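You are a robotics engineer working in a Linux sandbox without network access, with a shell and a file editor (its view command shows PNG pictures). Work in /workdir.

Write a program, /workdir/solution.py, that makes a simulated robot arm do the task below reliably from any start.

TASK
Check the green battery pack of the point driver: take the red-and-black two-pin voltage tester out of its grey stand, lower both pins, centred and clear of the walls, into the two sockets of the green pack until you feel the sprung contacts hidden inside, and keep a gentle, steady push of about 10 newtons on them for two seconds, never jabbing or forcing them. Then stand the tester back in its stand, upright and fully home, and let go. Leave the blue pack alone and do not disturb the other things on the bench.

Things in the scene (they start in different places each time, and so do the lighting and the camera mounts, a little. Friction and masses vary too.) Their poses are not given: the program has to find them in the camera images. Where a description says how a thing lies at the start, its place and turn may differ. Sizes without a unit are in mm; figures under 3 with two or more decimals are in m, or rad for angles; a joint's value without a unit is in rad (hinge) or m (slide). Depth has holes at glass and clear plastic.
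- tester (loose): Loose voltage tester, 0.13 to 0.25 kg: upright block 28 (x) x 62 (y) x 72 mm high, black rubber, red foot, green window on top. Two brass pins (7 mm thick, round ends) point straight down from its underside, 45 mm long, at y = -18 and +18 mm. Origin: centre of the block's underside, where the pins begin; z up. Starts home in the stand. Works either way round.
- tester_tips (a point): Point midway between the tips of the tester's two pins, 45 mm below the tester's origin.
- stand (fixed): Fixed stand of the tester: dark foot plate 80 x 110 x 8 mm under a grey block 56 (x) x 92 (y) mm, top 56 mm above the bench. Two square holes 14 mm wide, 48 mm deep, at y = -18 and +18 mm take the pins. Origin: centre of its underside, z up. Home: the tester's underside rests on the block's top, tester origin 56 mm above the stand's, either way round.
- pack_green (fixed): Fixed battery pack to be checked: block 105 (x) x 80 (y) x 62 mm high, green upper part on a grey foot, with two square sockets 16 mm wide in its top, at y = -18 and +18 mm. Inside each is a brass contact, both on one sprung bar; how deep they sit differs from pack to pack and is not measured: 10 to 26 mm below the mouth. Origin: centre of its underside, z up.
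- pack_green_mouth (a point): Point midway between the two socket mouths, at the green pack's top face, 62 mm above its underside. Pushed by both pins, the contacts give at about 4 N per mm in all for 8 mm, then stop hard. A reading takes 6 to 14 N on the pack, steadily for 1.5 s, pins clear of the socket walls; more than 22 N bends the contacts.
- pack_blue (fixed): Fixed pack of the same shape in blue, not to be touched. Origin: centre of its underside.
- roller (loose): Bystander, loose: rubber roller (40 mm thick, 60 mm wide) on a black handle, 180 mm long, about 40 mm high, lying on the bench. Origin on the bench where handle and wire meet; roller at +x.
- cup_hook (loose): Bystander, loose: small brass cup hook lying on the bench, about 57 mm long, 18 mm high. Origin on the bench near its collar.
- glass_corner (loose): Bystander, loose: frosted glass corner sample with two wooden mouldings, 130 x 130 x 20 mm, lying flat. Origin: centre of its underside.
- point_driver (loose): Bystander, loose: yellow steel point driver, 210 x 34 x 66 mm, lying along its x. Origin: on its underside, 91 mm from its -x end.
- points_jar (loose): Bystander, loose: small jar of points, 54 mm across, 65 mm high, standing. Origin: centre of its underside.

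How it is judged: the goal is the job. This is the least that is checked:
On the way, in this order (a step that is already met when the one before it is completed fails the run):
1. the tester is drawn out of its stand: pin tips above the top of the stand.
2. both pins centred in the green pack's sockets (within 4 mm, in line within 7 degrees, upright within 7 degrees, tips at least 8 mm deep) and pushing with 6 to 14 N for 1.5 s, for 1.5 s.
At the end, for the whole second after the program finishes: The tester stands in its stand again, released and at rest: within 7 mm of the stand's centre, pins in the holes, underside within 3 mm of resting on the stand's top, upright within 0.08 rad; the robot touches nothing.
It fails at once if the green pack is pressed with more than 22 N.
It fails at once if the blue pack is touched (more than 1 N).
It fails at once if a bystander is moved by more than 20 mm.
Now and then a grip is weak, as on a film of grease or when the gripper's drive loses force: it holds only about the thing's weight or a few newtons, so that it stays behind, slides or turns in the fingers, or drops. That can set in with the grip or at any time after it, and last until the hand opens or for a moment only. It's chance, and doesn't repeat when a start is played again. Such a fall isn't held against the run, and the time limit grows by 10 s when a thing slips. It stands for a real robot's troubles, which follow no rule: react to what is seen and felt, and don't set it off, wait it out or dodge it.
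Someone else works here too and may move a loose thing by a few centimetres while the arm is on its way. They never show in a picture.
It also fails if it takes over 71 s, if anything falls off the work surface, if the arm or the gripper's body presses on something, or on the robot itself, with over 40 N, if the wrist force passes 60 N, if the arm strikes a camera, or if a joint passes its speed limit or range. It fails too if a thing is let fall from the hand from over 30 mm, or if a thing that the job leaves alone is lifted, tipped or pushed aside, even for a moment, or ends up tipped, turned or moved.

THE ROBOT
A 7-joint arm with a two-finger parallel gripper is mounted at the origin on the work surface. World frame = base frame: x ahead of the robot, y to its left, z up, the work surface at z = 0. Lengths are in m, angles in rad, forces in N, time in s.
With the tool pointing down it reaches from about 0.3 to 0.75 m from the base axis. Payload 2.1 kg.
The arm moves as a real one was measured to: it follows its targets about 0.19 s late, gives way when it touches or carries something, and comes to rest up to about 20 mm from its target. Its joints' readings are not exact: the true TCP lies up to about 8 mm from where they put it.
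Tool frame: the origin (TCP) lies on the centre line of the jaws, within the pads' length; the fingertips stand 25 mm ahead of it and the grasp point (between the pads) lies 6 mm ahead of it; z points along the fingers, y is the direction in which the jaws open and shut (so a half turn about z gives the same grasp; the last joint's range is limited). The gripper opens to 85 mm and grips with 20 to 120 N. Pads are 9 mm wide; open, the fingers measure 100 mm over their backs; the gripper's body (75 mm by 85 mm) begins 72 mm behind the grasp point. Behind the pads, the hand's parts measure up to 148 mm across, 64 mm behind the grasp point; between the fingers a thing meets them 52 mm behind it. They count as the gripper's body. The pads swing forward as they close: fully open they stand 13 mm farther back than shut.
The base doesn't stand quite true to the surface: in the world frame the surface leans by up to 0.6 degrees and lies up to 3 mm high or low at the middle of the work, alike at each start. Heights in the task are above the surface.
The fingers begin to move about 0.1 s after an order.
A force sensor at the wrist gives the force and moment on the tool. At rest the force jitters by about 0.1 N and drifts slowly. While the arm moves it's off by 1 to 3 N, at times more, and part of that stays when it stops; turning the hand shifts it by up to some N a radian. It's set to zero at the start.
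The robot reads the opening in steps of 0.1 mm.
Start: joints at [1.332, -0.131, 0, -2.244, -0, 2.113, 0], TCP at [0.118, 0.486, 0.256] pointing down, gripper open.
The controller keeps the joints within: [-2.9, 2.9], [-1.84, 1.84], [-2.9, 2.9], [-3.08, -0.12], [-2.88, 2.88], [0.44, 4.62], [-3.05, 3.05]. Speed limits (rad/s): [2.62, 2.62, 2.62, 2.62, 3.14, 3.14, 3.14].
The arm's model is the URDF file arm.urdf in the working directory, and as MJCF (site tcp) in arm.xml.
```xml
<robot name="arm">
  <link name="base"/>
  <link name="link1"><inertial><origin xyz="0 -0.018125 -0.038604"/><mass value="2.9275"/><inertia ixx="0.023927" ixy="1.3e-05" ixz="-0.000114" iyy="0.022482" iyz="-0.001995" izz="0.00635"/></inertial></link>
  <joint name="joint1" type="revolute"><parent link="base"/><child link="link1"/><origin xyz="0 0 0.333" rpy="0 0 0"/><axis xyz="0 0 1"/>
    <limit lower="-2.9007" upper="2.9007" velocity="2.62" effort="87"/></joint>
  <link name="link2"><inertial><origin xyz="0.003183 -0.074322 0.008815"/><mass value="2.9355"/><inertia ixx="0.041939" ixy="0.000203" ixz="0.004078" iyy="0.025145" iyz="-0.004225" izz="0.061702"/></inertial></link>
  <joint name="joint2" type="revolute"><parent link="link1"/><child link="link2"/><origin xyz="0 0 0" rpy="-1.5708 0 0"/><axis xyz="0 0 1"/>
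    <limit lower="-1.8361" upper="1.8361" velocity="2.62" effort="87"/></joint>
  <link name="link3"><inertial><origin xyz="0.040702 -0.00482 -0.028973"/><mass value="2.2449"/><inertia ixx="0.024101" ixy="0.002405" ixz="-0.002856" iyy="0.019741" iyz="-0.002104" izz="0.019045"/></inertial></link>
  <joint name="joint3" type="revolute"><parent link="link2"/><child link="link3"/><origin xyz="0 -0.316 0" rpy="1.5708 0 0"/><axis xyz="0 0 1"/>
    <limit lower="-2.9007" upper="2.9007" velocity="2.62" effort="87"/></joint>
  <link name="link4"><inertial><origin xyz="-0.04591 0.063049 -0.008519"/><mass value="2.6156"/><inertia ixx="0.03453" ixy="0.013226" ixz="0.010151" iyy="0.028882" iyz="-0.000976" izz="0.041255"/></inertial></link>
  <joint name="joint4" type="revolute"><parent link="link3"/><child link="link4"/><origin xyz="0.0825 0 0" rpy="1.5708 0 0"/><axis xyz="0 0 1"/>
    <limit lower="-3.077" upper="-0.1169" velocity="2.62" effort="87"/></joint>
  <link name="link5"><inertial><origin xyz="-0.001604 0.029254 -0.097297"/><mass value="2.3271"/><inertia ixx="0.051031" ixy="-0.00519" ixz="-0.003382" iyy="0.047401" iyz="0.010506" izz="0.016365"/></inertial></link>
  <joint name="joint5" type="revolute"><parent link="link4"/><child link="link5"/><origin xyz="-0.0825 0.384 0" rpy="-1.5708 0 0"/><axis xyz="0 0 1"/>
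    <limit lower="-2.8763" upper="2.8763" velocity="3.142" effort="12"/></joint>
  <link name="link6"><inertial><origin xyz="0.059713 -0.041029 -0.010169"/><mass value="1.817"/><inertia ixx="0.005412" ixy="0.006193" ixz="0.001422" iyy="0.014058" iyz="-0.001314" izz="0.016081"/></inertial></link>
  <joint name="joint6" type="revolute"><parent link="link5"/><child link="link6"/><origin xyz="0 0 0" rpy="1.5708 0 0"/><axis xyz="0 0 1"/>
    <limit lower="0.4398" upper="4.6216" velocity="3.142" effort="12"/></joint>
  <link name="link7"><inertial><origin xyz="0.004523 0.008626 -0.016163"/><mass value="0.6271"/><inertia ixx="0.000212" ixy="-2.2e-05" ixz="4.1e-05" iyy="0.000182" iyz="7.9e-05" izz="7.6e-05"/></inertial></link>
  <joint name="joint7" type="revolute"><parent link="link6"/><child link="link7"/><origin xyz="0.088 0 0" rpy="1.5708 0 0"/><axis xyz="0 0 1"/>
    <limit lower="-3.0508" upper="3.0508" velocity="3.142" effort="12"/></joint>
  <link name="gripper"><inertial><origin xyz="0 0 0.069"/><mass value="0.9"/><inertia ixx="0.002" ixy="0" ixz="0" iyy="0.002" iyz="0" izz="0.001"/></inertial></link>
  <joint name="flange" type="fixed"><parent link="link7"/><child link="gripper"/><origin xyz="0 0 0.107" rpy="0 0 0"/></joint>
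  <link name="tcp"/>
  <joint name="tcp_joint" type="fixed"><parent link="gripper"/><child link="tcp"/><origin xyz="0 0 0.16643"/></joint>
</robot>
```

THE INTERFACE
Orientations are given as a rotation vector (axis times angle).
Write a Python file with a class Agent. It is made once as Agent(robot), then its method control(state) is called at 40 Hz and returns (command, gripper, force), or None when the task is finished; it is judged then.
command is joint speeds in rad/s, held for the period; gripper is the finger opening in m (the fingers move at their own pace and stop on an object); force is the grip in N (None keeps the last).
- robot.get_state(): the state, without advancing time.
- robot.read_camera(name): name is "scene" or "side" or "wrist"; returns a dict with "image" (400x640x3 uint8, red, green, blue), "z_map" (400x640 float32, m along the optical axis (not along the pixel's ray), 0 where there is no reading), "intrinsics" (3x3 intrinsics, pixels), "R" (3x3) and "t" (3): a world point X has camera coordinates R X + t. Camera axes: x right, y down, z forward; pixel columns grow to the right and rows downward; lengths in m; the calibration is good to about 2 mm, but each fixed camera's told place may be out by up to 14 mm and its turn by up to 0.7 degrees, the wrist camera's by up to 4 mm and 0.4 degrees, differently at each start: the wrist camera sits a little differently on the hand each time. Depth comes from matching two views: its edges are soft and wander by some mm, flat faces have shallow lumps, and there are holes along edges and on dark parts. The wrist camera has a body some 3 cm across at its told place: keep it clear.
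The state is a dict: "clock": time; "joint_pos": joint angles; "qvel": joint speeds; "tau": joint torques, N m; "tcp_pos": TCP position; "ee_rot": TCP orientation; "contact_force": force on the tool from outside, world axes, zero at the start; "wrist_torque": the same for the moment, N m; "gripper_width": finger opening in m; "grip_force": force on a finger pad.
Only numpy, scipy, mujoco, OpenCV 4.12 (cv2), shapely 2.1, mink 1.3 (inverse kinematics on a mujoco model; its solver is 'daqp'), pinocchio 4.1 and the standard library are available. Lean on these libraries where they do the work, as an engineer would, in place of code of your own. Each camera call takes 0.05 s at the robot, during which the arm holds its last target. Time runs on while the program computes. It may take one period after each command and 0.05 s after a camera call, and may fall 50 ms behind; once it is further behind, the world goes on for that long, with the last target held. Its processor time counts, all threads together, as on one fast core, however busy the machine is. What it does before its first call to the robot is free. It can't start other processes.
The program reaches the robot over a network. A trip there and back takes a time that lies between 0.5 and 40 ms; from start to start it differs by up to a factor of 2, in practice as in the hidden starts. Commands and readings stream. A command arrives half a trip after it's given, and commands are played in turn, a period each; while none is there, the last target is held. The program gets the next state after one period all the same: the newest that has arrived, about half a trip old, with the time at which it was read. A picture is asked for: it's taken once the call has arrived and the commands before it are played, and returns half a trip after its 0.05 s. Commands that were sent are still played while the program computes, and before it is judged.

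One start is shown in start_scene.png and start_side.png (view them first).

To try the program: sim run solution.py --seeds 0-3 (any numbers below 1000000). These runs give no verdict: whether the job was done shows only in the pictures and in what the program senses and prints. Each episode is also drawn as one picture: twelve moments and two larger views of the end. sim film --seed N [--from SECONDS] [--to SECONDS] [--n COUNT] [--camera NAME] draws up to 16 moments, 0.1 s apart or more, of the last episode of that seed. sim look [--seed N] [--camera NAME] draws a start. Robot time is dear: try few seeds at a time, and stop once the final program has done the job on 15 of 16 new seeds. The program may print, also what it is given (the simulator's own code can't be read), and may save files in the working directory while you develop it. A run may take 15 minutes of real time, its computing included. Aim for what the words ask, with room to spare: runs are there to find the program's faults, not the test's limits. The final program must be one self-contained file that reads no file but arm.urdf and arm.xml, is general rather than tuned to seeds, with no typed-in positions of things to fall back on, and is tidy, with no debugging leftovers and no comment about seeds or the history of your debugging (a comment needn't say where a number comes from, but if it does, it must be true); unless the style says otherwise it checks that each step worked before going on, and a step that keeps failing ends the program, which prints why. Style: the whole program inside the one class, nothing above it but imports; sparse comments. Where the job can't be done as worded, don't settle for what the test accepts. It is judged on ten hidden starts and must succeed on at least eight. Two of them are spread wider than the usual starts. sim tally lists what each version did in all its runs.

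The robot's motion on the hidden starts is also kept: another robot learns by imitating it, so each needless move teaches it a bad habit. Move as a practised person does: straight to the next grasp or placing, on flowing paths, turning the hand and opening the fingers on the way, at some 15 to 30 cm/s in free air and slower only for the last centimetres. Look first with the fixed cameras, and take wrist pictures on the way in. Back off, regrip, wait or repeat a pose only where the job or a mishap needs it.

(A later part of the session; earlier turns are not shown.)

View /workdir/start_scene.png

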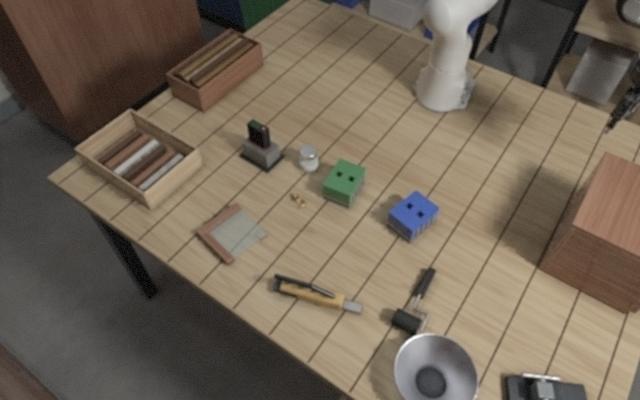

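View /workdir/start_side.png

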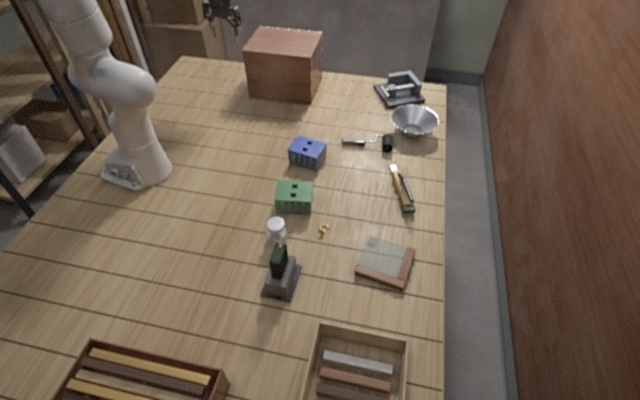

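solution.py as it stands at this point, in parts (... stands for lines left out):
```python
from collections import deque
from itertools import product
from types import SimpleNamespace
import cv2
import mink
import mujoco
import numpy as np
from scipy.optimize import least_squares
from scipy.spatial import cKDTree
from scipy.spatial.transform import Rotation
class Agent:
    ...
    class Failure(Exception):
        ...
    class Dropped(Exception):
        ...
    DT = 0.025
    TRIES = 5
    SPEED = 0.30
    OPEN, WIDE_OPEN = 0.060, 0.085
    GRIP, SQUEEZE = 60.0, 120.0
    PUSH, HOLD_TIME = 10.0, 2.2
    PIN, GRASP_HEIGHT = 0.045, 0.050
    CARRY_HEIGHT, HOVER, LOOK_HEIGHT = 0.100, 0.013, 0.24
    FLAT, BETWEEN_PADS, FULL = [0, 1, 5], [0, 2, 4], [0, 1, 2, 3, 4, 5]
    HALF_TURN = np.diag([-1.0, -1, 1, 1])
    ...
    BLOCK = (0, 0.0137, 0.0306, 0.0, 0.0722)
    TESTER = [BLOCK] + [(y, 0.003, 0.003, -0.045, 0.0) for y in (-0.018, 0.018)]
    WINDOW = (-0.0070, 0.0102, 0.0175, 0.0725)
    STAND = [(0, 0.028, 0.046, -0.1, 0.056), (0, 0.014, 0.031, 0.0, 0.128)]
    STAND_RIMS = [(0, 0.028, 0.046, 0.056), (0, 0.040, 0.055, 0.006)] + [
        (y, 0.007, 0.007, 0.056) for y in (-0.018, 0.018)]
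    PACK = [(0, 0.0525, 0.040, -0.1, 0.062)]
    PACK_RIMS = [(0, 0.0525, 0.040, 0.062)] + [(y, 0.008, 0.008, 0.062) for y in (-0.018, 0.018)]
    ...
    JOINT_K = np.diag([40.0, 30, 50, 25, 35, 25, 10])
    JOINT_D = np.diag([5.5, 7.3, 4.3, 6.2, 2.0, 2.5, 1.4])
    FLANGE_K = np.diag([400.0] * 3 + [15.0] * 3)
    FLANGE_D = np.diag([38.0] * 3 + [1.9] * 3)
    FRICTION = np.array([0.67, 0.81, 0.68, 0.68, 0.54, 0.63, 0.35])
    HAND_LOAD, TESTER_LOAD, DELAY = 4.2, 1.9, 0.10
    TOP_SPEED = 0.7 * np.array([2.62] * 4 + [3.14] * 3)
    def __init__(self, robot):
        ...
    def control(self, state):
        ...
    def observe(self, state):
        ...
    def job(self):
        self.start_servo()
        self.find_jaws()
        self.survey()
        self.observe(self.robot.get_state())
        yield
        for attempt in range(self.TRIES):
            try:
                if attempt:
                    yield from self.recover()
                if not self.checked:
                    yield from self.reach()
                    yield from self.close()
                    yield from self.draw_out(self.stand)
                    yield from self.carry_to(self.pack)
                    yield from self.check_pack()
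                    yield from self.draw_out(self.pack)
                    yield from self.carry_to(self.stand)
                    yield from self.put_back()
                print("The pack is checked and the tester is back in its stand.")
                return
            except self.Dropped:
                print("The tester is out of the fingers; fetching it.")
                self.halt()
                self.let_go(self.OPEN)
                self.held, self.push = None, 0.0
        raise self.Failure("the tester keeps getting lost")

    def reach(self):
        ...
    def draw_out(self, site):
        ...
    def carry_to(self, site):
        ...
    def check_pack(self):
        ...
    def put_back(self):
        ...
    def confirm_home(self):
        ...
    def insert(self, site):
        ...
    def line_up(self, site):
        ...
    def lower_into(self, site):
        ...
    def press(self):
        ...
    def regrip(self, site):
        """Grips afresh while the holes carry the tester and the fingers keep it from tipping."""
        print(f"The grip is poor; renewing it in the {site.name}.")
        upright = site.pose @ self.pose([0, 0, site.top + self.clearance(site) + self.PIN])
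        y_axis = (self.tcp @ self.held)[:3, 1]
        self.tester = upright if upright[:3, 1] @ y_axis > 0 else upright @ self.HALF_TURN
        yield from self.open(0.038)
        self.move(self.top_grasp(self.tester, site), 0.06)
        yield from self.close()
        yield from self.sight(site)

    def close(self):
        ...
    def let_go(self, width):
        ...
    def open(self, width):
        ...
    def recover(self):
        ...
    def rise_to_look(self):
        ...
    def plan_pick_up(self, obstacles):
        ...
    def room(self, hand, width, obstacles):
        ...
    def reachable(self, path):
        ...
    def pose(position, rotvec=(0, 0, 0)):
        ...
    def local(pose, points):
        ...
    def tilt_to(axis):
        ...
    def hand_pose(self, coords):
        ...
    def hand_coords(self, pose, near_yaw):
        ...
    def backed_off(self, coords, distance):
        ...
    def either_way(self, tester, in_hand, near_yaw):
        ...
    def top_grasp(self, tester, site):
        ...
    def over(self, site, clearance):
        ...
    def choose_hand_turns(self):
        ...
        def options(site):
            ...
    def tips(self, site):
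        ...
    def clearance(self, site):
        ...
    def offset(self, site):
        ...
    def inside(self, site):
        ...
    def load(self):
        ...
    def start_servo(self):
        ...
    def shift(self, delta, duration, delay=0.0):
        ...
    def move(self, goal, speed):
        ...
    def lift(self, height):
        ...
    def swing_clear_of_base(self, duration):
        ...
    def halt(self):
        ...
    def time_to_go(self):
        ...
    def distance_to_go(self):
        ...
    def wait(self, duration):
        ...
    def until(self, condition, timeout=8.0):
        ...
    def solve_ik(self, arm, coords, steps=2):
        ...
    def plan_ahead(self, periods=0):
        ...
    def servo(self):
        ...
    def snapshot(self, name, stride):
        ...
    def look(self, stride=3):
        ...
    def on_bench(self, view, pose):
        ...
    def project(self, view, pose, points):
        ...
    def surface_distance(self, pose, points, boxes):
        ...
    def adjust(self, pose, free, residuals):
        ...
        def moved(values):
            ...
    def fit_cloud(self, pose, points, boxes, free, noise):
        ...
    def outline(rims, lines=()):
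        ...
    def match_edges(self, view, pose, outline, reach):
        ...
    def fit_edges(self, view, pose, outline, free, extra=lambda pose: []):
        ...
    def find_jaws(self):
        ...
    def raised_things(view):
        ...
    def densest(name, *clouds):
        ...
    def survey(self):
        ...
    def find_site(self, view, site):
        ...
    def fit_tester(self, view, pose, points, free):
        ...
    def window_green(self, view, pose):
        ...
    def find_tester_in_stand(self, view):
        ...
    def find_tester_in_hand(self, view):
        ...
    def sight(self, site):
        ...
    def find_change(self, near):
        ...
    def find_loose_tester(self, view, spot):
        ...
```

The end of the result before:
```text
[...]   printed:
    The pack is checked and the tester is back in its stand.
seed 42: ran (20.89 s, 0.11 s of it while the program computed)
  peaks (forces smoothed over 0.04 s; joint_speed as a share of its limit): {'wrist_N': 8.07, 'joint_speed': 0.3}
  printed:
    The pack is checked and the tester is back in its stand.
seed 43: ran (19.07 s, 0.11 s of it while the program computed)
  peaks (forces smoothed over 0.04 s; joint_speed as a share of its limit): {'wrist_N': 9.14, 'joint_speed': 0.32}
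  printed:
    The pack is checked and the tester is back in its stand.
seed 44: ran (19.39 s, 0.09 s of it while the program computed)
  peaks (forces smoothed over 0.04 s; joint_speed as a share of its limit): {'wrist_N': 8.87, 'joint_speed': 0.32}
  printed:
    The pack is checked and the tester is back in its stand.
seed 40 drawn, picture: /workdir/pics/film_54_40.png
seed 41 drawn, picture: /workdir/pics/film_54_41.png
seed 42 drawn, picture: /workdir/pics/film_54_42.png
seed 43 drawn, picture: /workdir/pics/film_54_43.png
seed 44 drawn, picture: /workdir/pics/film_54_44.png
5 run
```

```bash
cd /workdir && python - <<'E'
import cv2,glob,os,numpy as np
ims=[]
for s in range(29,45):
    f=max(glob.glob(f'pics/film_*_{s}.png'),key=os.path.getmtime); im=cv2.imread(f)[675:,:600][90:400,130:470].copy(); cv2.putText(im,str(s),(5,25),0,.8,(0,0,255),2); ims.append(im)
cv2.imwrite('pics/ends.png',np.vstack([np.hstack(ims[i:i+4]) for i in range(0,16,4)]))
E
cat dev/plant.py; sed -n 1,60p dev/ts.py; sim tally | tail -4
```

View /workdir/pics/ends.png

```text
import numpy as np,mujoco,pickle
KQ=np.array([40,30,50,25,35,25,10.]); KD=np.array([5.5,7.3,4.3,6.2,2,2.5,1.4]); KX=np.array([400]*3+[15]*3); DX=np.array([38]*3+[1.86]*3)
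class Plant:
    def __init__(s,fr,load,q0,delay=.049):
        s.m=m=mujoco.MjModel.from_xml_path('/workdir/arm.xml'); m.opt.timestep=.0025; m.opt.gravity[:]=0; m.dof_frictionloss[:]=fr; m.dof_solimp[:,:2]=.999; m.dof_solref[:,0]=.006; m.dof_damping[:]=KD
        s.d=mujoco.MjData(m); s.d.qpos[:]=q0; mujoco.mj_forward(m,s.d); s.load=load; s.qt=np.array(q0,float); s.f=s.qt.copy(); s.buf=[s.qt.copy()]*int(round(delay/.0025)); s.J=np.zeros((6,7)); s.Jt=np.zeros((6,7)); s.floor=-1; s.alpha=.1; s.F=0; s.b=m.body('gripper').id
    def step(s,v,T=.025):
        m,d=s.m,s.d
        for i in range(int(round(T/.0025))):
            s.qt=s.qt+v*.0025; s.buf.append(s.qt); s.f+=(s.buf.pop(0)-s.f)*s.alpha
            mujoco.mj_jacBody(m,d,s.J[:3],s.J[3:],s.b); J=s.J; e=s.f-d.qpos
            tip=d.site_xpos[0]+d.site_xmat[0].reshape(3,3)[:,2]*.093; s.tip=tip
            s.F=max(0,(s.floor-tip[2])*4000); mujoco.mj_jac(m,d,s.Jt[:3],s.Jt[3:],tip,s.b)
            d.qfrc_applied[:]=KQ*e+J.T@(KX*(J@e)-DX*(J@d.qvel))-J[2]*s.load+s.Jt[2]*s.F
            mujoco.mj_step(m,d)
if __name__=='__main__':
    from scipy.optimize import least_squares
    np.set_printoptions(precision=2,suppress=True,linewidth=200)
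    log,_=pickle.load(open('data/p1.pkl','rb'))
    t=np.array([l['clock'] for l in log]); q=np.array([l['joint_pos'] for l in log]); qt=np.array([l['qt'] for l in log])
    def f(p):
        P=Plant(np.r_[p[:4],.4,p[4:6]],p[6],qt[0]); P.step(np.zeros(7),.5); o=[]
        for i in range(len(t)-1):
            if log[i]['tag']=='lift': P.load=p[6]+p[7]
            o.append(P.d.qpos-q[i]); P.step((qt[i]-P.qt)*40)
            if t[i+1]-t[i]>.03: P.step(np.zeros(7),t[i+1]-t[i]-.025)
        return np.array(o).ravel()
    r=least_squares(f,[.8,.9,.9,.9,.5,.36,4.5,2.2],diff_step=.03,max_nfev=10); print(r.x,r.fun.reshape(-1,7).std(0)*1e3)
import sys,numpy as np
sys.path[:0]=['.','dev']; from solution import Agent; from plant import Plant
from scipy.spatial.transform import Rotation as Ro
from types import SimpleNamespace as NS
np.set_printoptions(precision=2,suppress=True,linewidth=200)
class T(Agent):
    def sight(s,site): yield from s.look(); return True
    def snapshot(s): s.hold()
    def find_tester_in_hand(s,v): return 0
    def find_tester_in_stand(s): yield from s.look(); return True
    def close(s):
        yield from s.until(lambda: s.time_to_go()<.2); yield from s.until(lambda: s.distance_to_go()<.004); s.m['grasp']=s.distance_to_go()*1e3; yield from s.wait(.4); s.held=np.linalg.inv(s.tcp)@s.tester; s.P.load+=s.wt
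    def job(s):
        s.start_servo(); s.jaw_centre=0; s.m={}; s.tag=''
        s.stand=NS(name='s',top=.056,depth=.045,free_depth=.045,pose=s.pose(s.S[:2]+[0],[0,0,s.S[2]])); s.pack=NS(name='p',top=.062,depth=.03,free_depth=.01,pose=s.pose(s.Q[:2]+[0],[0,0,s.Q[2]])); s.choose_hand_turns(); s.tester=s.stand.pose@s.pose([0,0,.056])
        yield from s.reach(); yield from s.take(); s.P.floor=.062-.018
        yield from s.check_pack(); s.P.floor=.011
        yield from s.carry_to(s.stand); yield from s.lower_into(s.stand)
def run(seed,verbose=False,**kw):
    rng=np.random.default_rng(seed); a=T(None); a.__dict__.update(kw)
    a.S=[rng.uniform(.42,.5),rng.uniform(-.42,.42),rng.uniform(-.6,.6)]; a.Q=[rng.uniform(.55,.65),rng.uniform(-.3,.3),rng.uniform(-.6,.6)]; a.wt=rng.uniform(1.3,2.5)
    a.P=P=Plant(np.array([.74,.9,.76,.76,.75,.76,.39])*rng.uniform(.8,1.2,7),4.2,[1.332,-0.131,0,-2.244,0,2.113,0],delay=rng.uniform(.04,.08)); P.step(np.zeros(7),.5); L=[]; off=[[],[]]; d=P.d; er=[]
    def gs(): return dict(clock=d.time-.5,joint_pos=d.qpos.copy(),qvel=d.qvel+rng.normal(0,.002,7),tcp_pos=d.site_xpos[0].copy(),ee_rot=Ro.from_matrix(d.site_xmat[0].reshape(3,3)).as_rotvec(),contact_force=np.array([0,0,P.F])+rng.normal(0,.1,3))
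    a.robot=NS(get_state=gs); a.hold=lambda:P.step(np.zeros(7),.065); t=0; vel=[]
    while t<40:
        st=gs(); o=a.control(st)
        if o is None: break
        P.step(o[0]); t=d.time-.5; L.append([t,P.F,*o[0]]); vel.append([t,*d.qvel])
        if a.time_to_go()<.1 and a.push==0 and P.F==0: er.append(a.distance_to_go()*1e3)
        if a.held is not None:
            for k,si in enumerate((a.stand,a.pack)):
                if a.offset(si)<.03 and a.clearance(si)<0.002: off[k].append(a.offset(si)*1e3)
        if verbose and len(L)%4==0: print('%.2f'%t,a.ref[:3]*1e3,(st['tcp_pos']-a.ref[:3])*1e3,(a.plan[-4]-st['joint_pos'])*1e3,'%.1f'%P.F,o[0])
    L=np.array(L)
    return [t,np.percentile(er,90),max(off[0]),max(off[1]),L[:,1].max(),np.abs(np.diff(L[:,2:],axis=0)).mean()*100]
if __name__=='__main__':
    from multiprocessing import Pool
    def job(k): r=np.array([run(s,**k) for s in range(6)]); return k,r.mean(0),r.max(0)
    with Pool(4) as p:
        for o in p.imap(job,eval(sys.argv[1])): print(*o)
version 7, dev/dbg.py: 12 runs, on seeds 13-24; peak wrist force 9 N, highest fall 0 mm, largest shift of a thing to be left alone 0 mm
version 8, dev/drop.py: 3 runs, on seeds 13,16,23; peak wrist force 9 N, highest fall 78 mm, largest shift of a thing to be left alone 32 mm
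version 9, dev/dbg.py: 11 runs, on seeds 19,25-34; peak wrist force 9 N, highest fall 0 mm, largest shift of a thing to be left alone 0 mm
version 10, solution.py as it stands: 10 runs, on seeds 35-44; peak wrist force 9 N, highest fall 0 mm, largest shift of a thing to be left alone 0 mm
```

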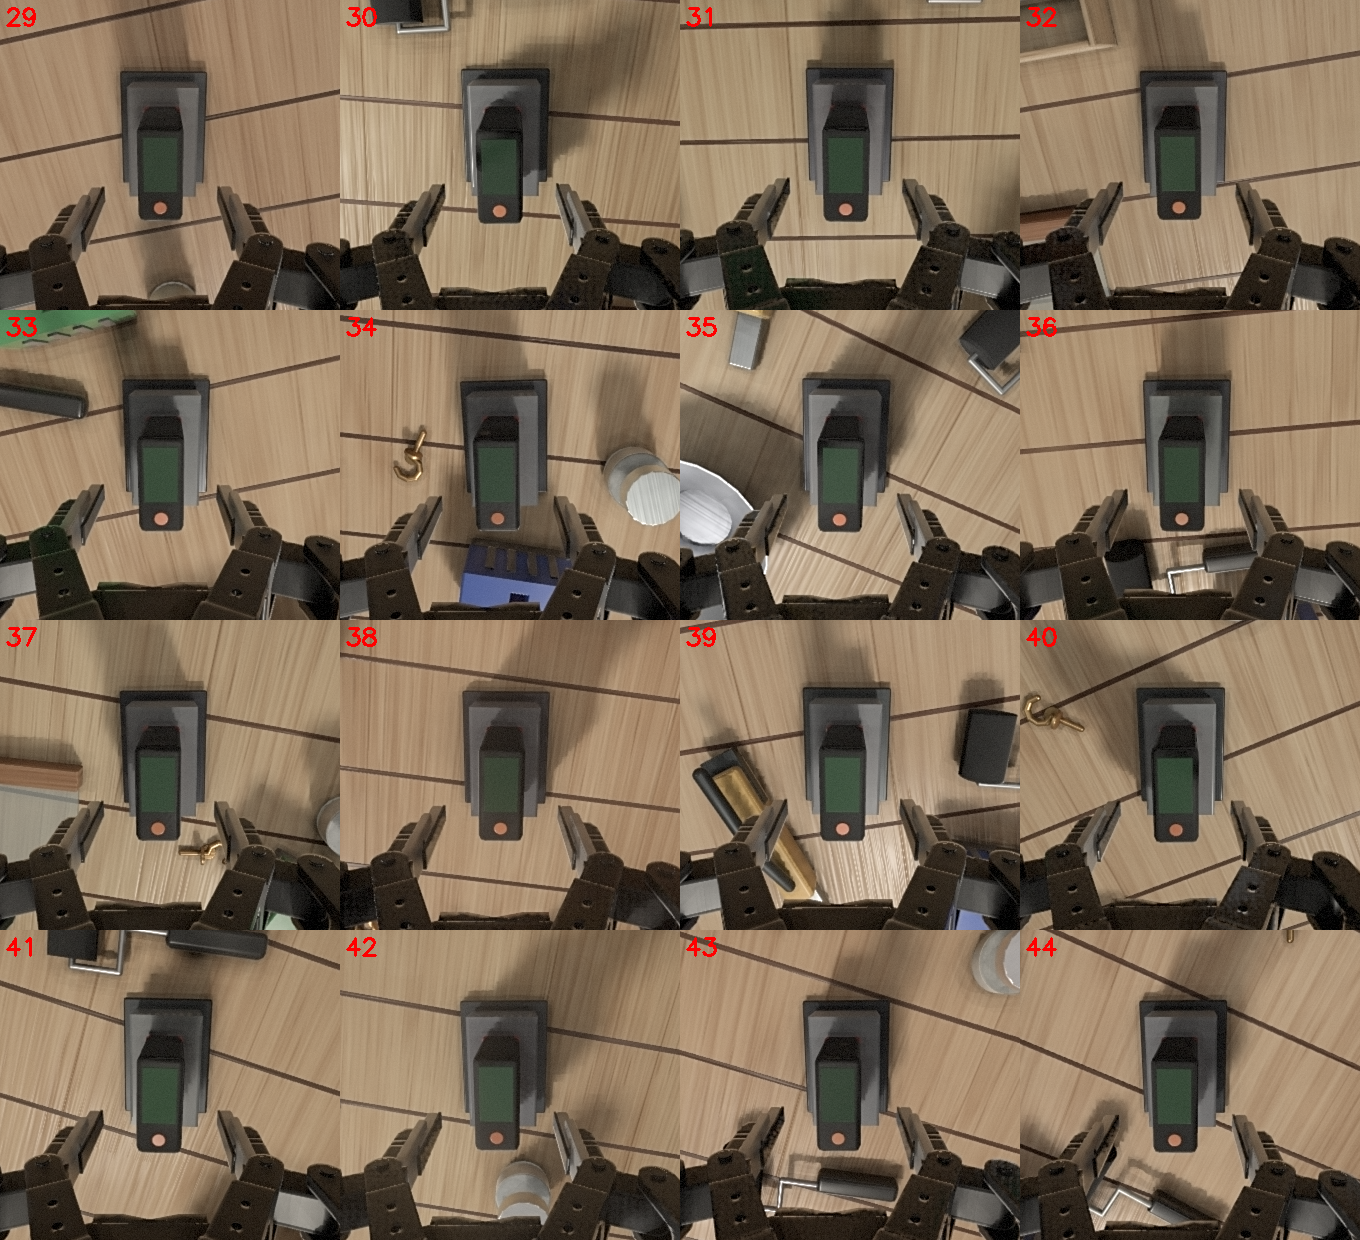

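```bash
cd /workdir && cat > dev/weak.py <<'E'
import sys,io,contextlib,traceback,numpy as np
sys.path[:0]=['.','dev']; from solution import Agent; from plant import Plant
from scipy.spatial.transform import Rotation as Ro
from types import SimpleNamespace as NS
np.set_printoptions(precision=1,suppress=True,linewidth=200)
class T(Agent):
    def find_jaws(s): s.jaw_centre=0
    def survey(s):
        s.stand.pose=s.pose([.48,.25,0],[0,0,.2]); s.pack.pose=s.pose([.58,-.1,0],[0,0,-.2]); s.choose_hand_turns(); s.X=s.stand.pose@s.pose([0,0,.056])
    def snapshot(s,n,stride): s.hold()
    def find_site(s,v,site): return True
    def find_tester_in_stand(s,v):
        s.tester=s.X; return np.linalg.norm(s.X[:3,3]-s.stand.pose[:3,3]-[0,0,.056])<.006
    def find_change(s,n): raise s.Failure('loose at %s'%(s.X[:3,3]*1e3))
    def find_tester_in_hand(s,v):
        s.held=np.linalg.inv(s.tcp)@s.X; slip=(s.held-s.gripped)@[0,0,-.045,1]; s.insecure|=abs(slip[2])>.003 or abs(slip[0])>.006
def run(t0,dur,cap,felt):
    a=T(None); P=Plant(np.array([.74,.9,.76,.76,.75,.76,.39]),4.2,[1.332,-0.131,0,-2.244,0,2.113,0],delay=.06); P.step(np.zeros(7),.5); d=P.d
    W=NS(w=.085,cmd=[.085]*4,H=None,spent=False,weak=False,Fmax=0,good=0,best=0,v=0,tag='')
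    def hand(): T=np.eye(4); T[:3,3]=d.site_xpos[0]; T[:3,:3]=d.site_xmat[0].reshape(3,3); return T
    def tick(v):
        P.step(v); t=d.time-.5; W.w=max(W.w+np.clip(W.cmd[-4]-W.w,-.0037,.0037),.0263 if hand()[2,3]-a.X[2,3]<.094 else 0)
        shut=.02<W.w<.0265
        if shut and W.H is None: W.H=np.linalg.inv(hand())@a.X
        if not shut:
            W.H=None; W.spent|=W.weak
        W.weak=shut and t0<=t<t0+dur and not W.spent
        if W.weak and not W.tag:
            g=a.script; o=[]
            while g is not None: o.append(g.gi_code.co_name); g=g.gi_yieldfrom
            W.tag='/'.join(o[1:3])
        if W.H is not None: a.X=hand()@W.H
        tip=(a.X@[0,0,-.045,1])[:3]; floor=0; pack=False
        for si,dep in ((a.stand,.045),(a.pack,.018)):
            o=np.linalg.norm(tip[:2]-si.pose[:2,3])
            if o<.04: floor=si.top-(dep if o<.005 else 0); pack=si is a.pack
        dz=0
        if W.H is None: dz=floor-tip[2]
        elif W.weak:
            if cap<2 and tip[2]>floor: dz=max(floor-tip[2],-.002)
            elif (floor-tip[2])*4000>cap+2: dz=floor-tip[2]-(cap+2)/4000
        a.X=a.X.copy(); a.X[2,3]+=dz
        if W.H is not None: W.H=np.linalg.inv(hand())@a.X
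        P.floor=floor+(P.tip[2]-tip[2]-dz) if W.H is not None else -1; P.load=4.2+1.9*(W.H is not None)
        if pack: W.Fmax=max(W.Fmax,P.F); W.good=W.good+.025 if 6<P.F<14 else 0; W.best=max(W.best,W.good)
    def gs(): return dict(clock=d.time-.5,joint_pos=d.qpos.copy(),qvel=d.qvel.copy(),tcp_pos=d.site_xpos[0].copy(),ee_rot=Ro.from_matrix(hand()[:3,:3]).as_rotvec(),contact_force=np.array([0,0,P.F]),gripper_width=W.w,grip_force=0 if W.H is None else 3 if W.weak and felt else 60)
    a.robot=NS(get_state=gs); a.hold=lambda:[tick(np.zeros(7)) for _ in range(3)]
    out=io.StringIO()
    with contextlib.redirect_stdout(out):
        try:
            while d.time<72:
                o=a.control(gs())
                if o is None: break
                W.cmd.append(o[1]); tick(o[0])
        except Exception: traceback.print_exc(file=sys.stdout)
    return '%4.1f dur %4.1f cap %d felt %d %-24s T %.1f Fmax %.1f held %.1f | %s'%(t0,dur,cap,felt,W.tag,d.time,W.Fmax,W.best,out.getvalue().replace('\n',' | ').replace('The pack is checked and the tester is back in its stand.','OK').replace('The grip is poor; renewing it in the','regrip'))
if __name__=='__main__':
    from multiprocessing import Pool
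    J=[(t,du,c,f) for t in (0,4.3,5.5,7.5,9.5,11.5,12.3,14,16.5) for du,c,f in ((99,4,1),(99,4,0),(99,1,1),(99,1,0),(.2,1,1))]
    with Pool(4) as p:
        for o in p.starmap(run,J): print(o)
E
OMP_NUM_THREADS=1 python dev/weak.py
```

```text
 0.0 dur 99.0 cap 4 felt 1 close/until              T 20.6 Fmax 10.3 held 3.0 | regrip stand. | OK | 
 0.0 dur 99.0 cap 4 felt 0 close/until              T 21.5 Fmax 10.3 held 3.0 | regrip green pack. | OK | 
 0.0 dur 99.0 cap 1 felt 1 close/until              T 20.6 Fmax 10.3 held 3.0 | regrip stand. | OK | 
 0.0 dur 99.0 cap 1 felt 0 close/until              T 22.0 Fmax 10.3 held 3.0 | The tester is out of the fingers; fetching it. | OK | 
 0.0 dur  0.2 cap 1 felt 1                          T 18.2 Fmax 10.3 held 3.0 | OK | 
 4.3 dur 99.0 cap 4 felt 1 draw_out/until           T 22.4 Fmax 10.3 held 3.0 | regrip stand. | OK | 
 4.3 dur 99.0 cap 4 felt 0 draw_out/until           T 21.5 Fmax 10.3 held 3.0 | regrip green pack. | OK | 
 4.3 dur 99.0 cap 1 felt 1 draw_out/until           T 22.1 Fmax 10.3 held 3.0 | The tester is out of the fingers; fetching it. | OK | 
 4.3 dur 99.0 cap 1 felt 0 draw_out/until           T 6.2 Fmax 0.0 held 0.0 | The tester is out of the fingers; fetching it. | Stopped: loose at [494.2 206.7  45. ] | 
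 4.3 dur  0.2 cap 1 felt 1 draw_out/until           T 22.5 Fmax 10.3 held 3.0 | regrip stand. | OK | 
 5.5 dur 99.0 cap 4 felt 1 carry_to/wait            T 20.6 Fmax 10.0 held 3.0 | regrip green pack. | OK | 
 5.5 dur 99.0 cap 4 felt 0 carry_to/wait            T 21.5 Fmax 10.3 held 3.0 | regrip green pack. | OK | 
 5.5 dur 99.0 cap 1 felt 1 carry_to/wait            T 7.1 Fmax 0.0 held 0.0 | The tester is out of the fingers; fetching it. | Stopped: loose at [576.9 -82.5 107. ] | 
 5.5 dur 99.0 cap 1 felt 0 carry_to/wait            T 7.1 Fmax 0.0 held 0.0 | The tester is out of the fingers; fetching it. | Stopped: loose at [576.9 -82.5 107. ] | 
 5.5 dur  0.2 cap 1 felt 1 carry_to/wait            T 20.9 Fmax 10.1 held 3.1 | regrip green pack. | OK | 
 7.5 dur 99.0 cap 4 felt 1 check_pack/insert        T 20.6 Fmax 10.0 held 3.0 | regrip green pack. | OK | 
 7.5 dur 99.0 cap 4 felt 0 check_pack/insert        T 21.5 Fmax 10.3 held 3.0 | regrip green pack. | OK | 
 7.5 dur 99.0 cap 1 felt 1 check_pack/insert        T 20.0 Fmax 10.1 held 3.0 | regrip green pack. | OK | 
 7.5 dur 99.0 cap 1 felt 0 check_pack/insert        T 20.0 Fmax 10.1 held 3.0 | regrip green pack. | OK | 
 7.5 dur  0.2 cap 1 felt 1 check_pack/insert        T 20.0 Fmax 10.0 held 3.0 | regrip green pack. | OK | 
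 9.5 dur 99.0 cap 4 felt 1 check_pack/press         T 21.8 Fmax 10.3 held 3.0 | regrip green pack. | OK | 
 9.5 dur 99.0 cap 4 felt 0 check_pack/press         T 21.8 Fmax 10.3 held 3.0 | regrip green pack. | OK | 
 9.5 dur 99.0 cap 1 felt 1 check_pack/press         T 24.4 Fmax 65.0 held 3.0 | regrip green pack. | The pins missed the holes of the green pack; trying again. | OK | 
 9.5 dur 99.0 cap 1 felt 0 check_pack/press         T 24.4 Fmax 65.0 held 3.0 | regrip green pack. | The pins missed the holes of the green pack; trying again. | OK | 
 9.5 dur  0.2 cap 1 felt 1 check_pack/press         T 21.8 Fmax 10.3 held 3.1 | regrip green pack. | OK | 
11.5 dur 99.0 cap 4 felt 1 check_pack/press         T 21.7 Fmax 10.3 held 2.9 | regrip green pack. | regrip green pack. | OK | 
11.5 dur 99.0 cap 4 felt 0 check_pack/press         T 22.5 Fmax 10.3 held 2.9 | regrip green pack. | OK | 
11.5 dur 99.0 cap 1 felt 1 check_pack/press         T 21.7 Fmax 10.3 held 2.7 | regrip green pack. | regrip green pack. | OK | 
11.5 dur 99.0 cap 1 felt 0 check_pack/press         T 14.2 Fmax 10.3 held 2.7 | The tester is out of the fingers; fetching it. | Stopped: loose at [ 580.6 -100.1   89. ] | 
11.5 dur  0.2 cap 1 felt 1 check_pack/press         T 21.6 Fmax 10.3 held 2.7 | regrip green pack. | regrip green pack. | OK | 
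12.3 dur 99.0 cap 4 felt 1 draw_out/until           T 22.3 Fmax 10.3 held 3.0 | regrip green pack. | OK | 
12.3 dur 99.0 cap 4 felt 0 draw_out/until           T 18.2 Fmax 10.3 held 3.0 | OK | 
12.3 dur 99.0 cap 1 felt 1 draw_out/until           T 14.5 Fmax 10.3 held 3.0 | The tester is out of the fingers; fetching it. | Stopped: loose at [579.3 -99.9  89. ] | 
12.3 dur 99.0 cap 1 felt 0 draw_out/until           T 14.2 Fmax 10.3 held 3.0 | The tester is out of the fingers; fetching it. | Stopped: loose at [ 580.3 -100.1   89. ] | 
12.3 dur  0.2 cap 1 felt 1 draw_out/until           T 22.5 Fmax 10.3 held 3.0 | regrip green pack. | OK | 
14.0 dur 99.0 cap 4 felt 1 carry_to/until           T 18.2 Fmax 10.3 held 3.0 | OK | 
14.0 dur 99.0 cap 4 felt 0 carry_to/until           T 18.2 Fmax 10.3 held 3.0 | OK | 
14.0 dur 99.0 cap 1 felt 1 carry_to/until           T 16.0 Fmax 10.3 held 3.0 | The tester is out of the fingers; fetching it. | OK | 
14.0 dur 99.0 cap 1 felt 0 carry_to/until           T 16.0 Fmax 10.3 held 3.0 | The tester is out of the fingers; fetching it. | OK | 
14.0 dur  0.2 cap 1 felt 1 carry_to/until           T 18.0 Fmax 10.3 held 3.0 | OK | 
16.5 dur 99.0 cap 4 felt 1 put_back/lower_into      T 18.2 Fmax 10.3 held 3.0 | OK | 
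16.5 dur 99.0 cap 4 felt 0 put_back/lower_into      T 18.2 Fmax 10.3 held 3.0 | OK | 
16.5 dur 99.0 cap 1 felt 1 put_back/lower_into      T 18.2 Fmax 10.3 held 3.0 | OK | 
16.5 dur 99.0 cap 1 felt 0 put_back/lower_into      T 18.2 Fmax 10.3 held 3.0 | OK | 
16.5 dur  0.2 cap 1 felt 1 put_back/lower_into      T 18.2 Fmax 10.3 held 3.0 | OK |
```

```bash
cd /workdir && cat > dev/weak1.py <<'E'
import sys; sys.path[:0]=['.','dev']; import weak,numpy as np
t0,du,c,f,ta,tb=map(float,sys.argv[1:7])
old=weak.T.control; n=[0]
def ctl(a,st):
    o=old(a,st); n[0]+=1
    if ta<st['clock']<tb and n[0]%3==0:
        g=a.script; s=[]
        while g is not None: s.append(g.gi_code.co_name); g=g.gi_yieldfrom
        print('%.2f'%st['clock'],'/'.join(s[1:]),'tcp',st['tcp_pos']*1e3,'ref %.1f goal %.1f'%(a.ref[2]*1e3,a.goal[2]*1e3),'true tip',(a.X@[0,0,-.045,1])[:3]*1e3-[580,-100,62],'est',a.tips(a.pack)*1e3,'F %.1f push %.1f w %.0f'%(st['contact_force'][2],a.push,st['gripper_width']*1e3),a.insecure,file=sys.stderr)
    return o
weak.T.control=ctl; print(weak.run(t0,du,c,f))
E
OMP_NUM_THREADS=1 python dev/weak1.py 9.5 99 1 1 9.3 13.5; OMP_NUM_THREADS=1 python dev/weak1.py 11.5 99 4 1 11.3 14
```

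```text
 9.5 dur 99.0 cap 1 felt 1 check_pack/press         T 24.4 Fmax 65.0 held 3.0 | regrip green pack. | The pins missed the holes of the green pack; trying again. | OK | 
11.5 dur 99.0 cap 4 felt 1 check_pack/press         T 21.7 Fmax 10.3 held 2.9 | regrip green pack. | regrip green pack. | OK | 
9.35 check_pack/press tcp [582.  -99.9 139.1] ref 134.3 goal 134.3 true tip [  0.9  -0.2 -20.3] est [  0.9   0.  -20.3] F 9.1 push 9.0 w 26 False
9.43 check_pack/press tcp [581.9 -99.9 139. ] ref 134.3 goal 134.3 true tip [  0.9  -0.2 -20.3] est [  0.9   0.  -20.3] F 9.4 push 9.1 w 26 False
9.50 check_pack/press tcp [581.9 -99.9 138.9] ref 134.3 goal 134.3 true tip [  0.8  -0.2 -18.7] est [  0.9   0.  -20.4] F 9.6 push 9.2 w 26 True
9.58 check_pack/press tcp [580.5 -99.7 136.9] ref 134.3 goal 134.3 true tip [ -0.9   0.1 -18.7] est [ -0.9  -0.1 -22.4] F 6.9 push 9.9 w 26 True
9.73 check_pack/press/regrip/open/until tcp [578.1 -99.3 131.4] ref 134.3 goal 134.3 true tip [ -4.3   0.7 -18.8] est [ -4.3  -0.2 -19.3] F 5.3 push 0.0 w 26 False
9.80 check_pack/press/regrip/open/until tcp [578.  -99.3 131. ] ref 134.3 goal 134.3 true tip [ -4.5   0.7 -18. ] est [ -4.5  -0.2 -19.8] F 3.0 push 0.0 w 30 False
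9.88 check_pack/press/regrip/close/until tcp [579.  -99.5 131.6] ref 134.3 goal 138.2 true tip [ -4.5   0.7 -18. ] est [ -3.1  -0.2 -19.1] F 0.0 push 0.0 w 38 False
9.95 check_pack/press/regrip/close/until tcp [580.6 -99.8 133.8] ref 134.8 goal 138.2 true tip [ -4.5   0.7 -18. ] est [ -1.   -0.1 -17. ] F 0.0 push 0.0 w 38 False
10.03 check_pack/press/regrip/close/until tcp [581.6 -99.9 136.4] ref 135.8 goal 138.2 true tip [ -4.5   0.7 -18. ] est [  0.5  -0.1 -14.3] F 0.0 push 0.0 w 38 False
10.10 check_pack/press/regrip/close/until tcp [ 582.4 -100.1  139. ] ref 137.1 goal 138.2 true tip [ -4.5   0.7 -18. ] est [  1.7  -0.1 -11.8] F 0.0 push 0.0 w 38 False
10.18 check_pack/press/regrip/close/wait tcp [ 582.3 -100.2  140.7] ref 138.0 goal 138.2 true tip [ -4.5   0.7 -18. ] est [  1.6  -0.2 -10.1] F 0.0 push 0.0 w 38 False
10.25 check_pack/press/regrip/close/wait tcp [ 581.4 -100.3  141.1] ref 138.2 goal 138.2 true tip [ -4.5   0.7 -18. ] est [ 0.5 -0.4 -9.7] F 0.0 push 0.0 w 31 False
10.32 check_pack/insert/line_up/until tcp [ 580.8 -100.3  140.8] ref 138.3 goal 143.2 true tip [ -4.9   0.8 -18.8] est [ -5.   -0.2 -18.8] F 0.5 push 0.0 w 26 False
10.47 check_pack/insert/line_up/until tcp [ 586.6 -101.3  148.5] ref 138.6 goal 143.2 true tip [  2.7  -0.5 -10.5] est [  2.8   0.  -10.5] F 0.0 push 0.0 w 26 False
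10.55 check_pack/insert/line_up/until tcp [ 589.1 -101.7  154.3] ref 139.7 goal 143.2 true tip [ 6.2 -1.1 -4.7] est [ 6.3  0.1 -4.7] F 19.1 push 0.0 w 26 False
10.62 check_pack/insert/line_up/until tcp [ 589.8 -101.8  156.8] ref 141.3 goal 143.2 true tip [ 7.3 -1.3 -2.3] est [ 7.4  0.2 -2.3] F 8.7 push 0.0 w 26 False
10.70 check_pack/insert/lower_into/wait tcp [ 588.5 -101.6  155.5] ref 143.2 goal 143.2 true tip [ 5.6 -1.  -3.5] est [ 5.7  0.1 -3.5] F 14.2 push 0.0 w 26 False
10.85 check_pack/insert/lower_into/wait tcp [ 588.5 -101.6  155.8] ref 143.2 goal 143.2 true tip [ 5.7 -1.  -3.2] est [ 5.8  0.1 -3.2] F 12.7 push 0.0 w 26 False
10.92 check_pack/insert/lower_into tcp [ 588.5 -101.6  155.8] ref 143.2 goal 142.8 true tip [ 5.7 -1.  -3.2] est [ 5.8  0.1 -3.2] F 12.7 push 0.0 w 26 False
11.00 check_pack/insert/lower_into tcp [ 588.6 -101.6  155.9] ref 143.0 goal 141.4 true tip [ 5.8 -1.1 -3.2] est [ 5.9  0.1 -3.2] F 12.6 push 0.0 w 26 False
11.07 check_pack/insert/lower_into tcp [ 588.6 -101.6  155.9] ref 142.1 goal 140.1 true tip [ 5.9 -1.1 -3.1] est [ 6.   0.1 -3.1] F 12.6 push 0.0 w 26 False
11.15 check_pack/insert/lower_into tcp [ 588.6 -101.6  155.9] ref 140.8 goal 138.8 true tip [ 5.9 -1.1 -3.1] est [ 6.   0.1 -3.1] F 12.6 push 0.0 w 26 False
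11.22 check_pack/insert/lower_into tcp [ 588.6 -101.6  155.9] ref 139.5 goal 137.5 true tip [ 5.9 -1.1 -3.1] est [ 6.   0.1 -3.1] F 12.6 push 0.0 w 26 False
11.30 check_pack/insert/lower_into tcp [ 588.6 -101.6  155.9] ref 138.1 goal 136.1 true tip [ 5.9 -1.1 -3.1] est [ 6.   0.1 -3.1] F 12.6 push 0.0 w 26 False
11.37 check_pack/insert/lower_into tcp [ 588.6 -101.6  155.8] ref 136.8 goal 134.8 true tip [ 5.9 -1.1 -3.2] est [ 6.   0.1 -3.2] F 12.8 push 0.0 w 26 False
11.45 check_pack/insert/lower_into tcp [ 588.9 -101.7  155.5] ref 135.5 goal 133.6 true tip [ 6.3 -1.1 -3.5] est [ 6.4  0.1 -3.5] F 14.0 push 0.0 w 26 False
11.52 check_pack/insert/lower_into tcp [ 589.4 -101.8  155.4] ref 134.2 goal 132.3 true tip [ 7.  -1.3 -3.7] est [ 7.1  0.2 -3.7] F 14.7 push 0.0 w 26 False
11.60 check_pack/insert/lower_into tcp [ 589.9 -101.8  155.3] ref 132.9 goal 131.1 true tip [ 7.6 -1.4 -3.8] est [ 7.8  0.2 -3.8] F 15.0 push 0.0 w 26 False
11.67 check_pack/insert/lower_into tcp [ 590.2 -101.9  155.1] ref 131.7 goal 129.9 true tip [ 8.1 -1.4 -3.9] est [ 8.2  0.2 -3.9] F 15.7 push 0.0 w 26 False
11.75 check_pack/insert/line_up/until tcp [ 590.5 -102.   155. ] ref 129.7 goal 172.0 true tip [ 9.  -1.6 -4.2] est [ 9.1  0.2 -4.2] F 16.3 push 0.0 w 26 False
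11.90 check_pack/insert/line_up/until tcp [ 591.1 -102.1  154.8] ref 130.0 goal 172.0 true tip [ 9.4 -1.7 -4.3] est [ 9.5  0.2 -4.3] F 17.1 push 0.0 w 26 False
11.97 check_pack/insert/line_up/until tcp [ 591.3 -102.1  154.8] ref 131.8 goal 172.0 true tip [ 9.7 -1.7 -4.2] est [ 9.8  0.2 -4.2] F 16.9 push 0.0 w 26 False
12.05 check_pack/insert/line_up/until tcp [ 591.4 -102.1  154.8] ref 135.5 goal 172.0 true tip [ 9.7 -1.7 -4.2] est [ 9.8  0.2 -4.2] F 16.9 push 0.0 w 26 False
12.12 check_pack/insert/line_up/until tcp [ 591.5 -102.1  155.3] ref 141.2 goal 172.0 true tip [ 9.9 -1.8 -3.8] est [10.   0.2 -3.8] F 15.1 push 0.0 w 26 False
12.20 check_pack/insert/line_up/until tcp [ 591.  -102.   156.7] ref 148.3 goal 172.0 true tip [ 9.3 -1.7 -2.4] est [ 9.5  0.2 -2.4] F 9.6 push 0.0 w 26 False
12.27 check_pack/insert/line_up/until tcp [ 588.  -101.5  157.8] ref 155.7 goal 172.0 true tip [ 5.4 -1.  -1.2] est [ 5.5  0.1 -1.2] F 4.9 push 0.0 w 26 False
12.35 check_pack/insert/line_up/until tcp [ 584.5 -100.9  158.3] ref 162.4 goal 172.0 true tip [ 0.7 -0.2 -0.7] est [ 0.8 -0.  -0.7] F 0.0 push 0.0 w 26 False
12.42 check_pack/insert/line_up/until tcp [ 582.5 -100.6  158.5] ref 167.5 goal 172.0 true tip [-2.   0.3 -0.5] est [-2.  -0.1 -0.5] F 0.0 push 0.0 w 26 False
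12.50 check_pack/insert/line_up/sight/look tcp [ 582.7 -100.6  160.7] ref 171.1 goal 172.0 true tip [-2.   0.3  1.7] est [-2.  -0.1  1.7] F 0.0 push 0.0 w 26 False
12.65 check_pack/insert/lower_into/wait tcp [ 585.  -101.   169.5] ref 172.0 goal 172.0 true tip [ 0.6 -0.2 10.5] est [ 0.6 -0.  10.5] F 0.0 push 0.0 w 26 False
12.72 check_pack/insert/lower_into/wait tcp [ 585.5 -101.1  173.1] ref 172.0 goal 172.0 true tip [ 1.4 -0.3 14.2] est [ 1.4 -0.  14.2] F 0.0 push 0.0 w 26 False
12.80 check_pack/insert/lower_into tcp [ 586.  -101.2  175.1] ref 171.8 goal 169.7 true tip [ 2.1 -0.4 16.1] est [ 2.2  0.  16.1] F 0.0 push 0.0 w 26 False
12.87 check_pack/insert/lower_into tcp [ 585.7 -101.1  175.2] ref 170.7 goal 167.5 true tip [ 1.9 -0.4 16.2] est [ 1.9  0.  16.2] F 0.0 push 0.0 w 26 False
12.95 check_pack/insert/lower_into tcp [ 584.5 -100.9  173.9] ref 168.6 goal 165.2 true tip [ 0.5 -0.1 14.9] est [ 0.5 -0.  14.9] F 0.0 push 0.0 w 26 False
13.02 check_pack/insert/lower_into tcp [ 583.2 -100.7  171.6] ref 166.3 goal 163.0 true tip [-1.3  0.2 12.6] est [-1.3 -0.1 12.6] F 0.0 push 0.0 w 26 False
13.10 check_pack/insert/lower_into tcp [ 582.9 -100.6  169. ] ref 164.1 goal 160.7 true tip [-1.7  0.3 10. ] est [-1.8 -0.1 10. ] F 0.0 push 0.0 w 26 False
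13.17 check_pack/insert/lower_into tcp [ 583.3 -100.7  166.6] ref 161.8 goal 158.5 true tip [-1.2  0.2  7.7] est [-1.2 -0.1  7.7] F 0.0 push 0.0 w 26 False
13.25 check_pack/insert/lower_into tcp [ 583.7 -100.8  164.3] ref 159.6 goal 156.2 true tip [-0.8  0.1  5.4] est [-0.8 -0.1  5.4] F 0.0 push 0.0 w 26 False
13.32 check_pack/insert/lower_into tcp [ 583.8 -100.8  162. ] ref 157.3 goal 154.0 true tip [-0.7  0.1  3.1] est [-0.7 -0.1  3.1] F 0.0 push 0.0 w 26 False
13.40 check_pack/insert/lower_into tcp [ 583.8 -100.8  159.7] ref 155.1 goal 151.8 true tip [-0.7  0.1  0.8] est [-0.7 -0.1  0.8] F 0.0 push 0.0 w 26 False
13.47 check_pack/insert/lower_into tcp [ 583.8 -100.8  157.4] ref 152.9 goal 150.0 true tip [-0.6  0.1 -1.6] est [-0.6 -0.1 -1.6] F 0.0 push 0.0 w 26 False
11.37 check_pack/press tcp [581.6 -99.9 138.8] ref 134.3 goal 134.3 true tip [  0.4  -0.1 -20.6] est [  0.5  -0.  -20.6] F 10.3 push 8.8 w 26 False
11.45 check_pack/press/sight/look tcp [581.6 -99.9 138.8] ref 134.3 goal 134.3 true tip [  0.4  -0.1 -20.6] est [  0.4  -0.  -20.6] F 10.3 push 8.8 w 26 False
11.60 check_pack/press tcp [580.8 -99.8 137.7] ref 134.3 goal 134.3 true tip [ -0.7   0.1 -19.5] est [ -0.7  -0.1 -20.4] F 7.9 push 6.5 w 26 True
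11.67 check_pack/press tcp [580.1 -99.7 136.2] ref 134.3 goal 134.3 true tip [ -1.6   0.2 -19.5] est [ -1.6  -0.1 -21.9] F 7.9 push 4.3 w 26 True
11.75 check_pack/press tcp [579.8 -99.6 135.5] ref 134.3 goal 134.3 true tip [ -2.    0.3 -19.5] est [ -2.   -0.1 -22.6] F 6.6 push 2.0 w 26 True
11.82 check_pack/press tcp [579.8 -99.6 135.4] ref 134.3 goal 134.3 true tip [ -2.    0.3 -19.5] est [ -2.   -0.1 -22.7] F 6.0 push 0.0 w 26 True
11.90 check_pack/press/regrip/open/until tcp [580.  -99.7 135.7] ref 134.3 goal 134.3 true tip [ -1.8   0.3 -19.3] est [ -1.8  -0.1 -22.4] F 5.1 push 0.0 w 26 False
11.97 check_pack/press/regrip/open/until tcp [580.2 -99.7 136.1] ref 134.3 goal 134.3 true tip [ -1.7   0.2 -18. ] est [ -1.5  -0.1 -22. ] F 0.0 push 0.0 w 34 False
12.05 check_pack/press/regrip/close/until tcp [580.2 -99.7 136.1] ref 134.3 goal 134.4 true tip [ -1.7   0.2 -18. ] est [ -1.5  -0.1 -22. ] F 0.0 push 0.0 w 38 False
12.12 check_pack/press/regrip/close/until tcp [580.2 -99.7 136.1] ref 134.3 goal 134.4 true tip [ -1.7   0.2 -18. ] est [ -1.5  -0.1 -22. ] F 0.0 push 0.0 w 38 False
12.20 check_pack/press/regrip/close/until tcp [580.2 -99.7 136.1] ref 134.3 goal 134.4 true tip [ -1.7   0.2 -18. ] est [ -1.5  -0.1 -22. ] F 0.0 push 0.0 w 38 False
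12.27 check_pack/press/regrip/close/wait tcp [580.2 -99.9 136.1] ref 134.4 goal 134.4 true tip [ -1.7   0.2 -18. ] est [ -1.5  -0.2 -22. ] F 0.0 push 0.0 w 38 False
12.35 check_pack/press/regrip/close/wait tcp [ 580.1 -100.1  136.1] ref 134.4 goal 134.4 true tip [ -1.7   0.2 -18. ] est [ -1.5  -0.5 -22. ] F 0.0 push 0.0 w 38 False
12.42 check_pack/press/regrip/close/until tcp [ 580.1 -100.3  136.1] ref 134.4 goal 134.4 true tip [ -1.7   0.2 -18. ] est [ -1.5  -0.7 -22. ] F 0.0 push 0.0 w 27 False
12.57 draw_out/until tcp [ 579.7 -100.2  135.7] ref 134.4 goal 134.4 true tip [ -2.1   0.3 -18.4] est [ -2.2  -0.1 -18.4] F 1.5 push 0.0 w 26 True
12.65 draw_out/until tcp [ 579.7 -100.2  135.7] ref 134.4 goal 134.4 true tip [ -2.1   0.3 -18.4] est [ -2.2  -0.1 -18.4] F 1.5 push 0.0 w 26 True
12.72 draw_out/until tcp [ 579.7 -100.2  135.7] ref 134.4 goal 134.4 true tip [ -2.1   0.3 -18.4] est [ -2.2  -0.1 -18.4] F 1.5 push 0.0 w 26 True
12.80 draw_out/until tcp [ 579.7 -100.2  135.7] ref 134.4 goal 134.4 true tip [ -2.1   0.3 -18.4] est [ -2.2  -0.1 -18.4] F 1.5 push 0.0 w 26 True
12.87 draw_out/insert/line_up/until tcp [ 579.7 -100.2  135.7] ref 134.4 goal 138.8 true tip [ -2.1   0.3 -18.4] est [ -2.2  -0.1 -18.4] F 1.5 push 0.0 w 26 True
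13.02 draw_out/insert/line_up/until tcp [ 579.7 -100.2  135.7] ref 134.7 goal 138.8 true tip [ -2.1   0.3 -18.4] est [ -2.2  -0.1 -18.4] F 1.5 push 0.0 w 26 True
13.10 draw_out/insert/line_up/until tcp [ 579.7 -100.2  135.7] ref 135.6 goal 138.8 true tip [ -2.1   0.3 -18.4] est [ -2.2  -0.1 -18.4] F 1.5 push 0.0 w 26 True
13.17 draw_out/insert/line_up/until tcp [ 579.7 -100.2  135.8] ref 137.1 goal 138.8 true tip [ -2.1   0.3 -18.3] est [ -2.1  -0.1 -18.3] F 1.3 push 0.0 w 26 True
13.25 draw_out/insert/lower_into/until tcp [ 579.9 -100.2  136.2] ref 138.7 goal 138.8 true tip [ -1.6   0.2 -17.3] est [ -1.6  -0.1 -17.3] F 0.0 push 0.0 w 26 True
13.40 draw_out/insert/lower_into/until tcp [ 580.2 -100.3  137.2] ref 138.8 goal 138.8 true tip [ -1.4   0.2 -16.9] est [ -1.4  -0.1 -16.9] F 0.0 push 0.0 w 26 True
13.47 draw_out/insert/lower_into/until tcp [ 580.2 -100.3  137.3] ref 138.8 goal 138.8 true tip [ -1.4   0.2 -16.8] est [ -1.4  -0.1 -16.8] F 0.0 push 0.0 w 26 True
13.55 draw_out/insert/lower_into/until tcp [ 580.3 -100.3  137.4] ref 138.8 goal 138.8 true tip [ -1.3   0.2 -16.7] est [ -1.3  -0.1 -16.7] F 0.0 push 0.0 w 26 True
13.62 draw_out/insert/lower_into/until tcp [ 580.6 -100.3  137.6] ref 138.8 goal 138.8 true tip [ -1.    0.1 -16.5] est [ -1.   -0.1 -16.5] F 0.0 push 0.0 w 26 True
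13.70 draw_out/insert/lower_into/until tcp [ 580.9 -100.4  137.9] ref 138.8 goal 138.8 true tip [ -0.6   0.1 -16.2] est [ -0.6  -0.1 -16.2] F 0.0 push 0.0 w 26 True
13.77 draw_out/insert/lower_into/wait tcp [ 581.1 -100.4  138.1] ref 138.8 goal 138.8 true tip [ -0.4   0.  -16. ] est [ -0.4  -0.  -16. ] F 0.0 push 0.0 w 26 True
13.85 draw_out/insert/lower_into/wait tcp [ 581.1 -100.4  138.1] ref 138.8 goal 138.8 true tip [ -0.4   0.  -16. ] est [ -0.4  -0.  -16. ] F 0.0 push 0.0 w 26 True
13.92 draw_out/insert/lower_into tcp [ 581.1 -100.4  138.2] ref 138.8 goal 138.4 true tip [ -0.4   0.  -16. ] est [ -0.4  -0.  -16. ] F 0.0 push 0.0 w 26 True
14.00 draw_out/insert/lower_into tcp [ 581.1 -100.4  138.2] ref 138.6 goal 137.5 true tip [ -0.3   0.  -15.9] est [ -0.3  -0.  -15.9] F 0.0 push 0.0 w 26 True
```

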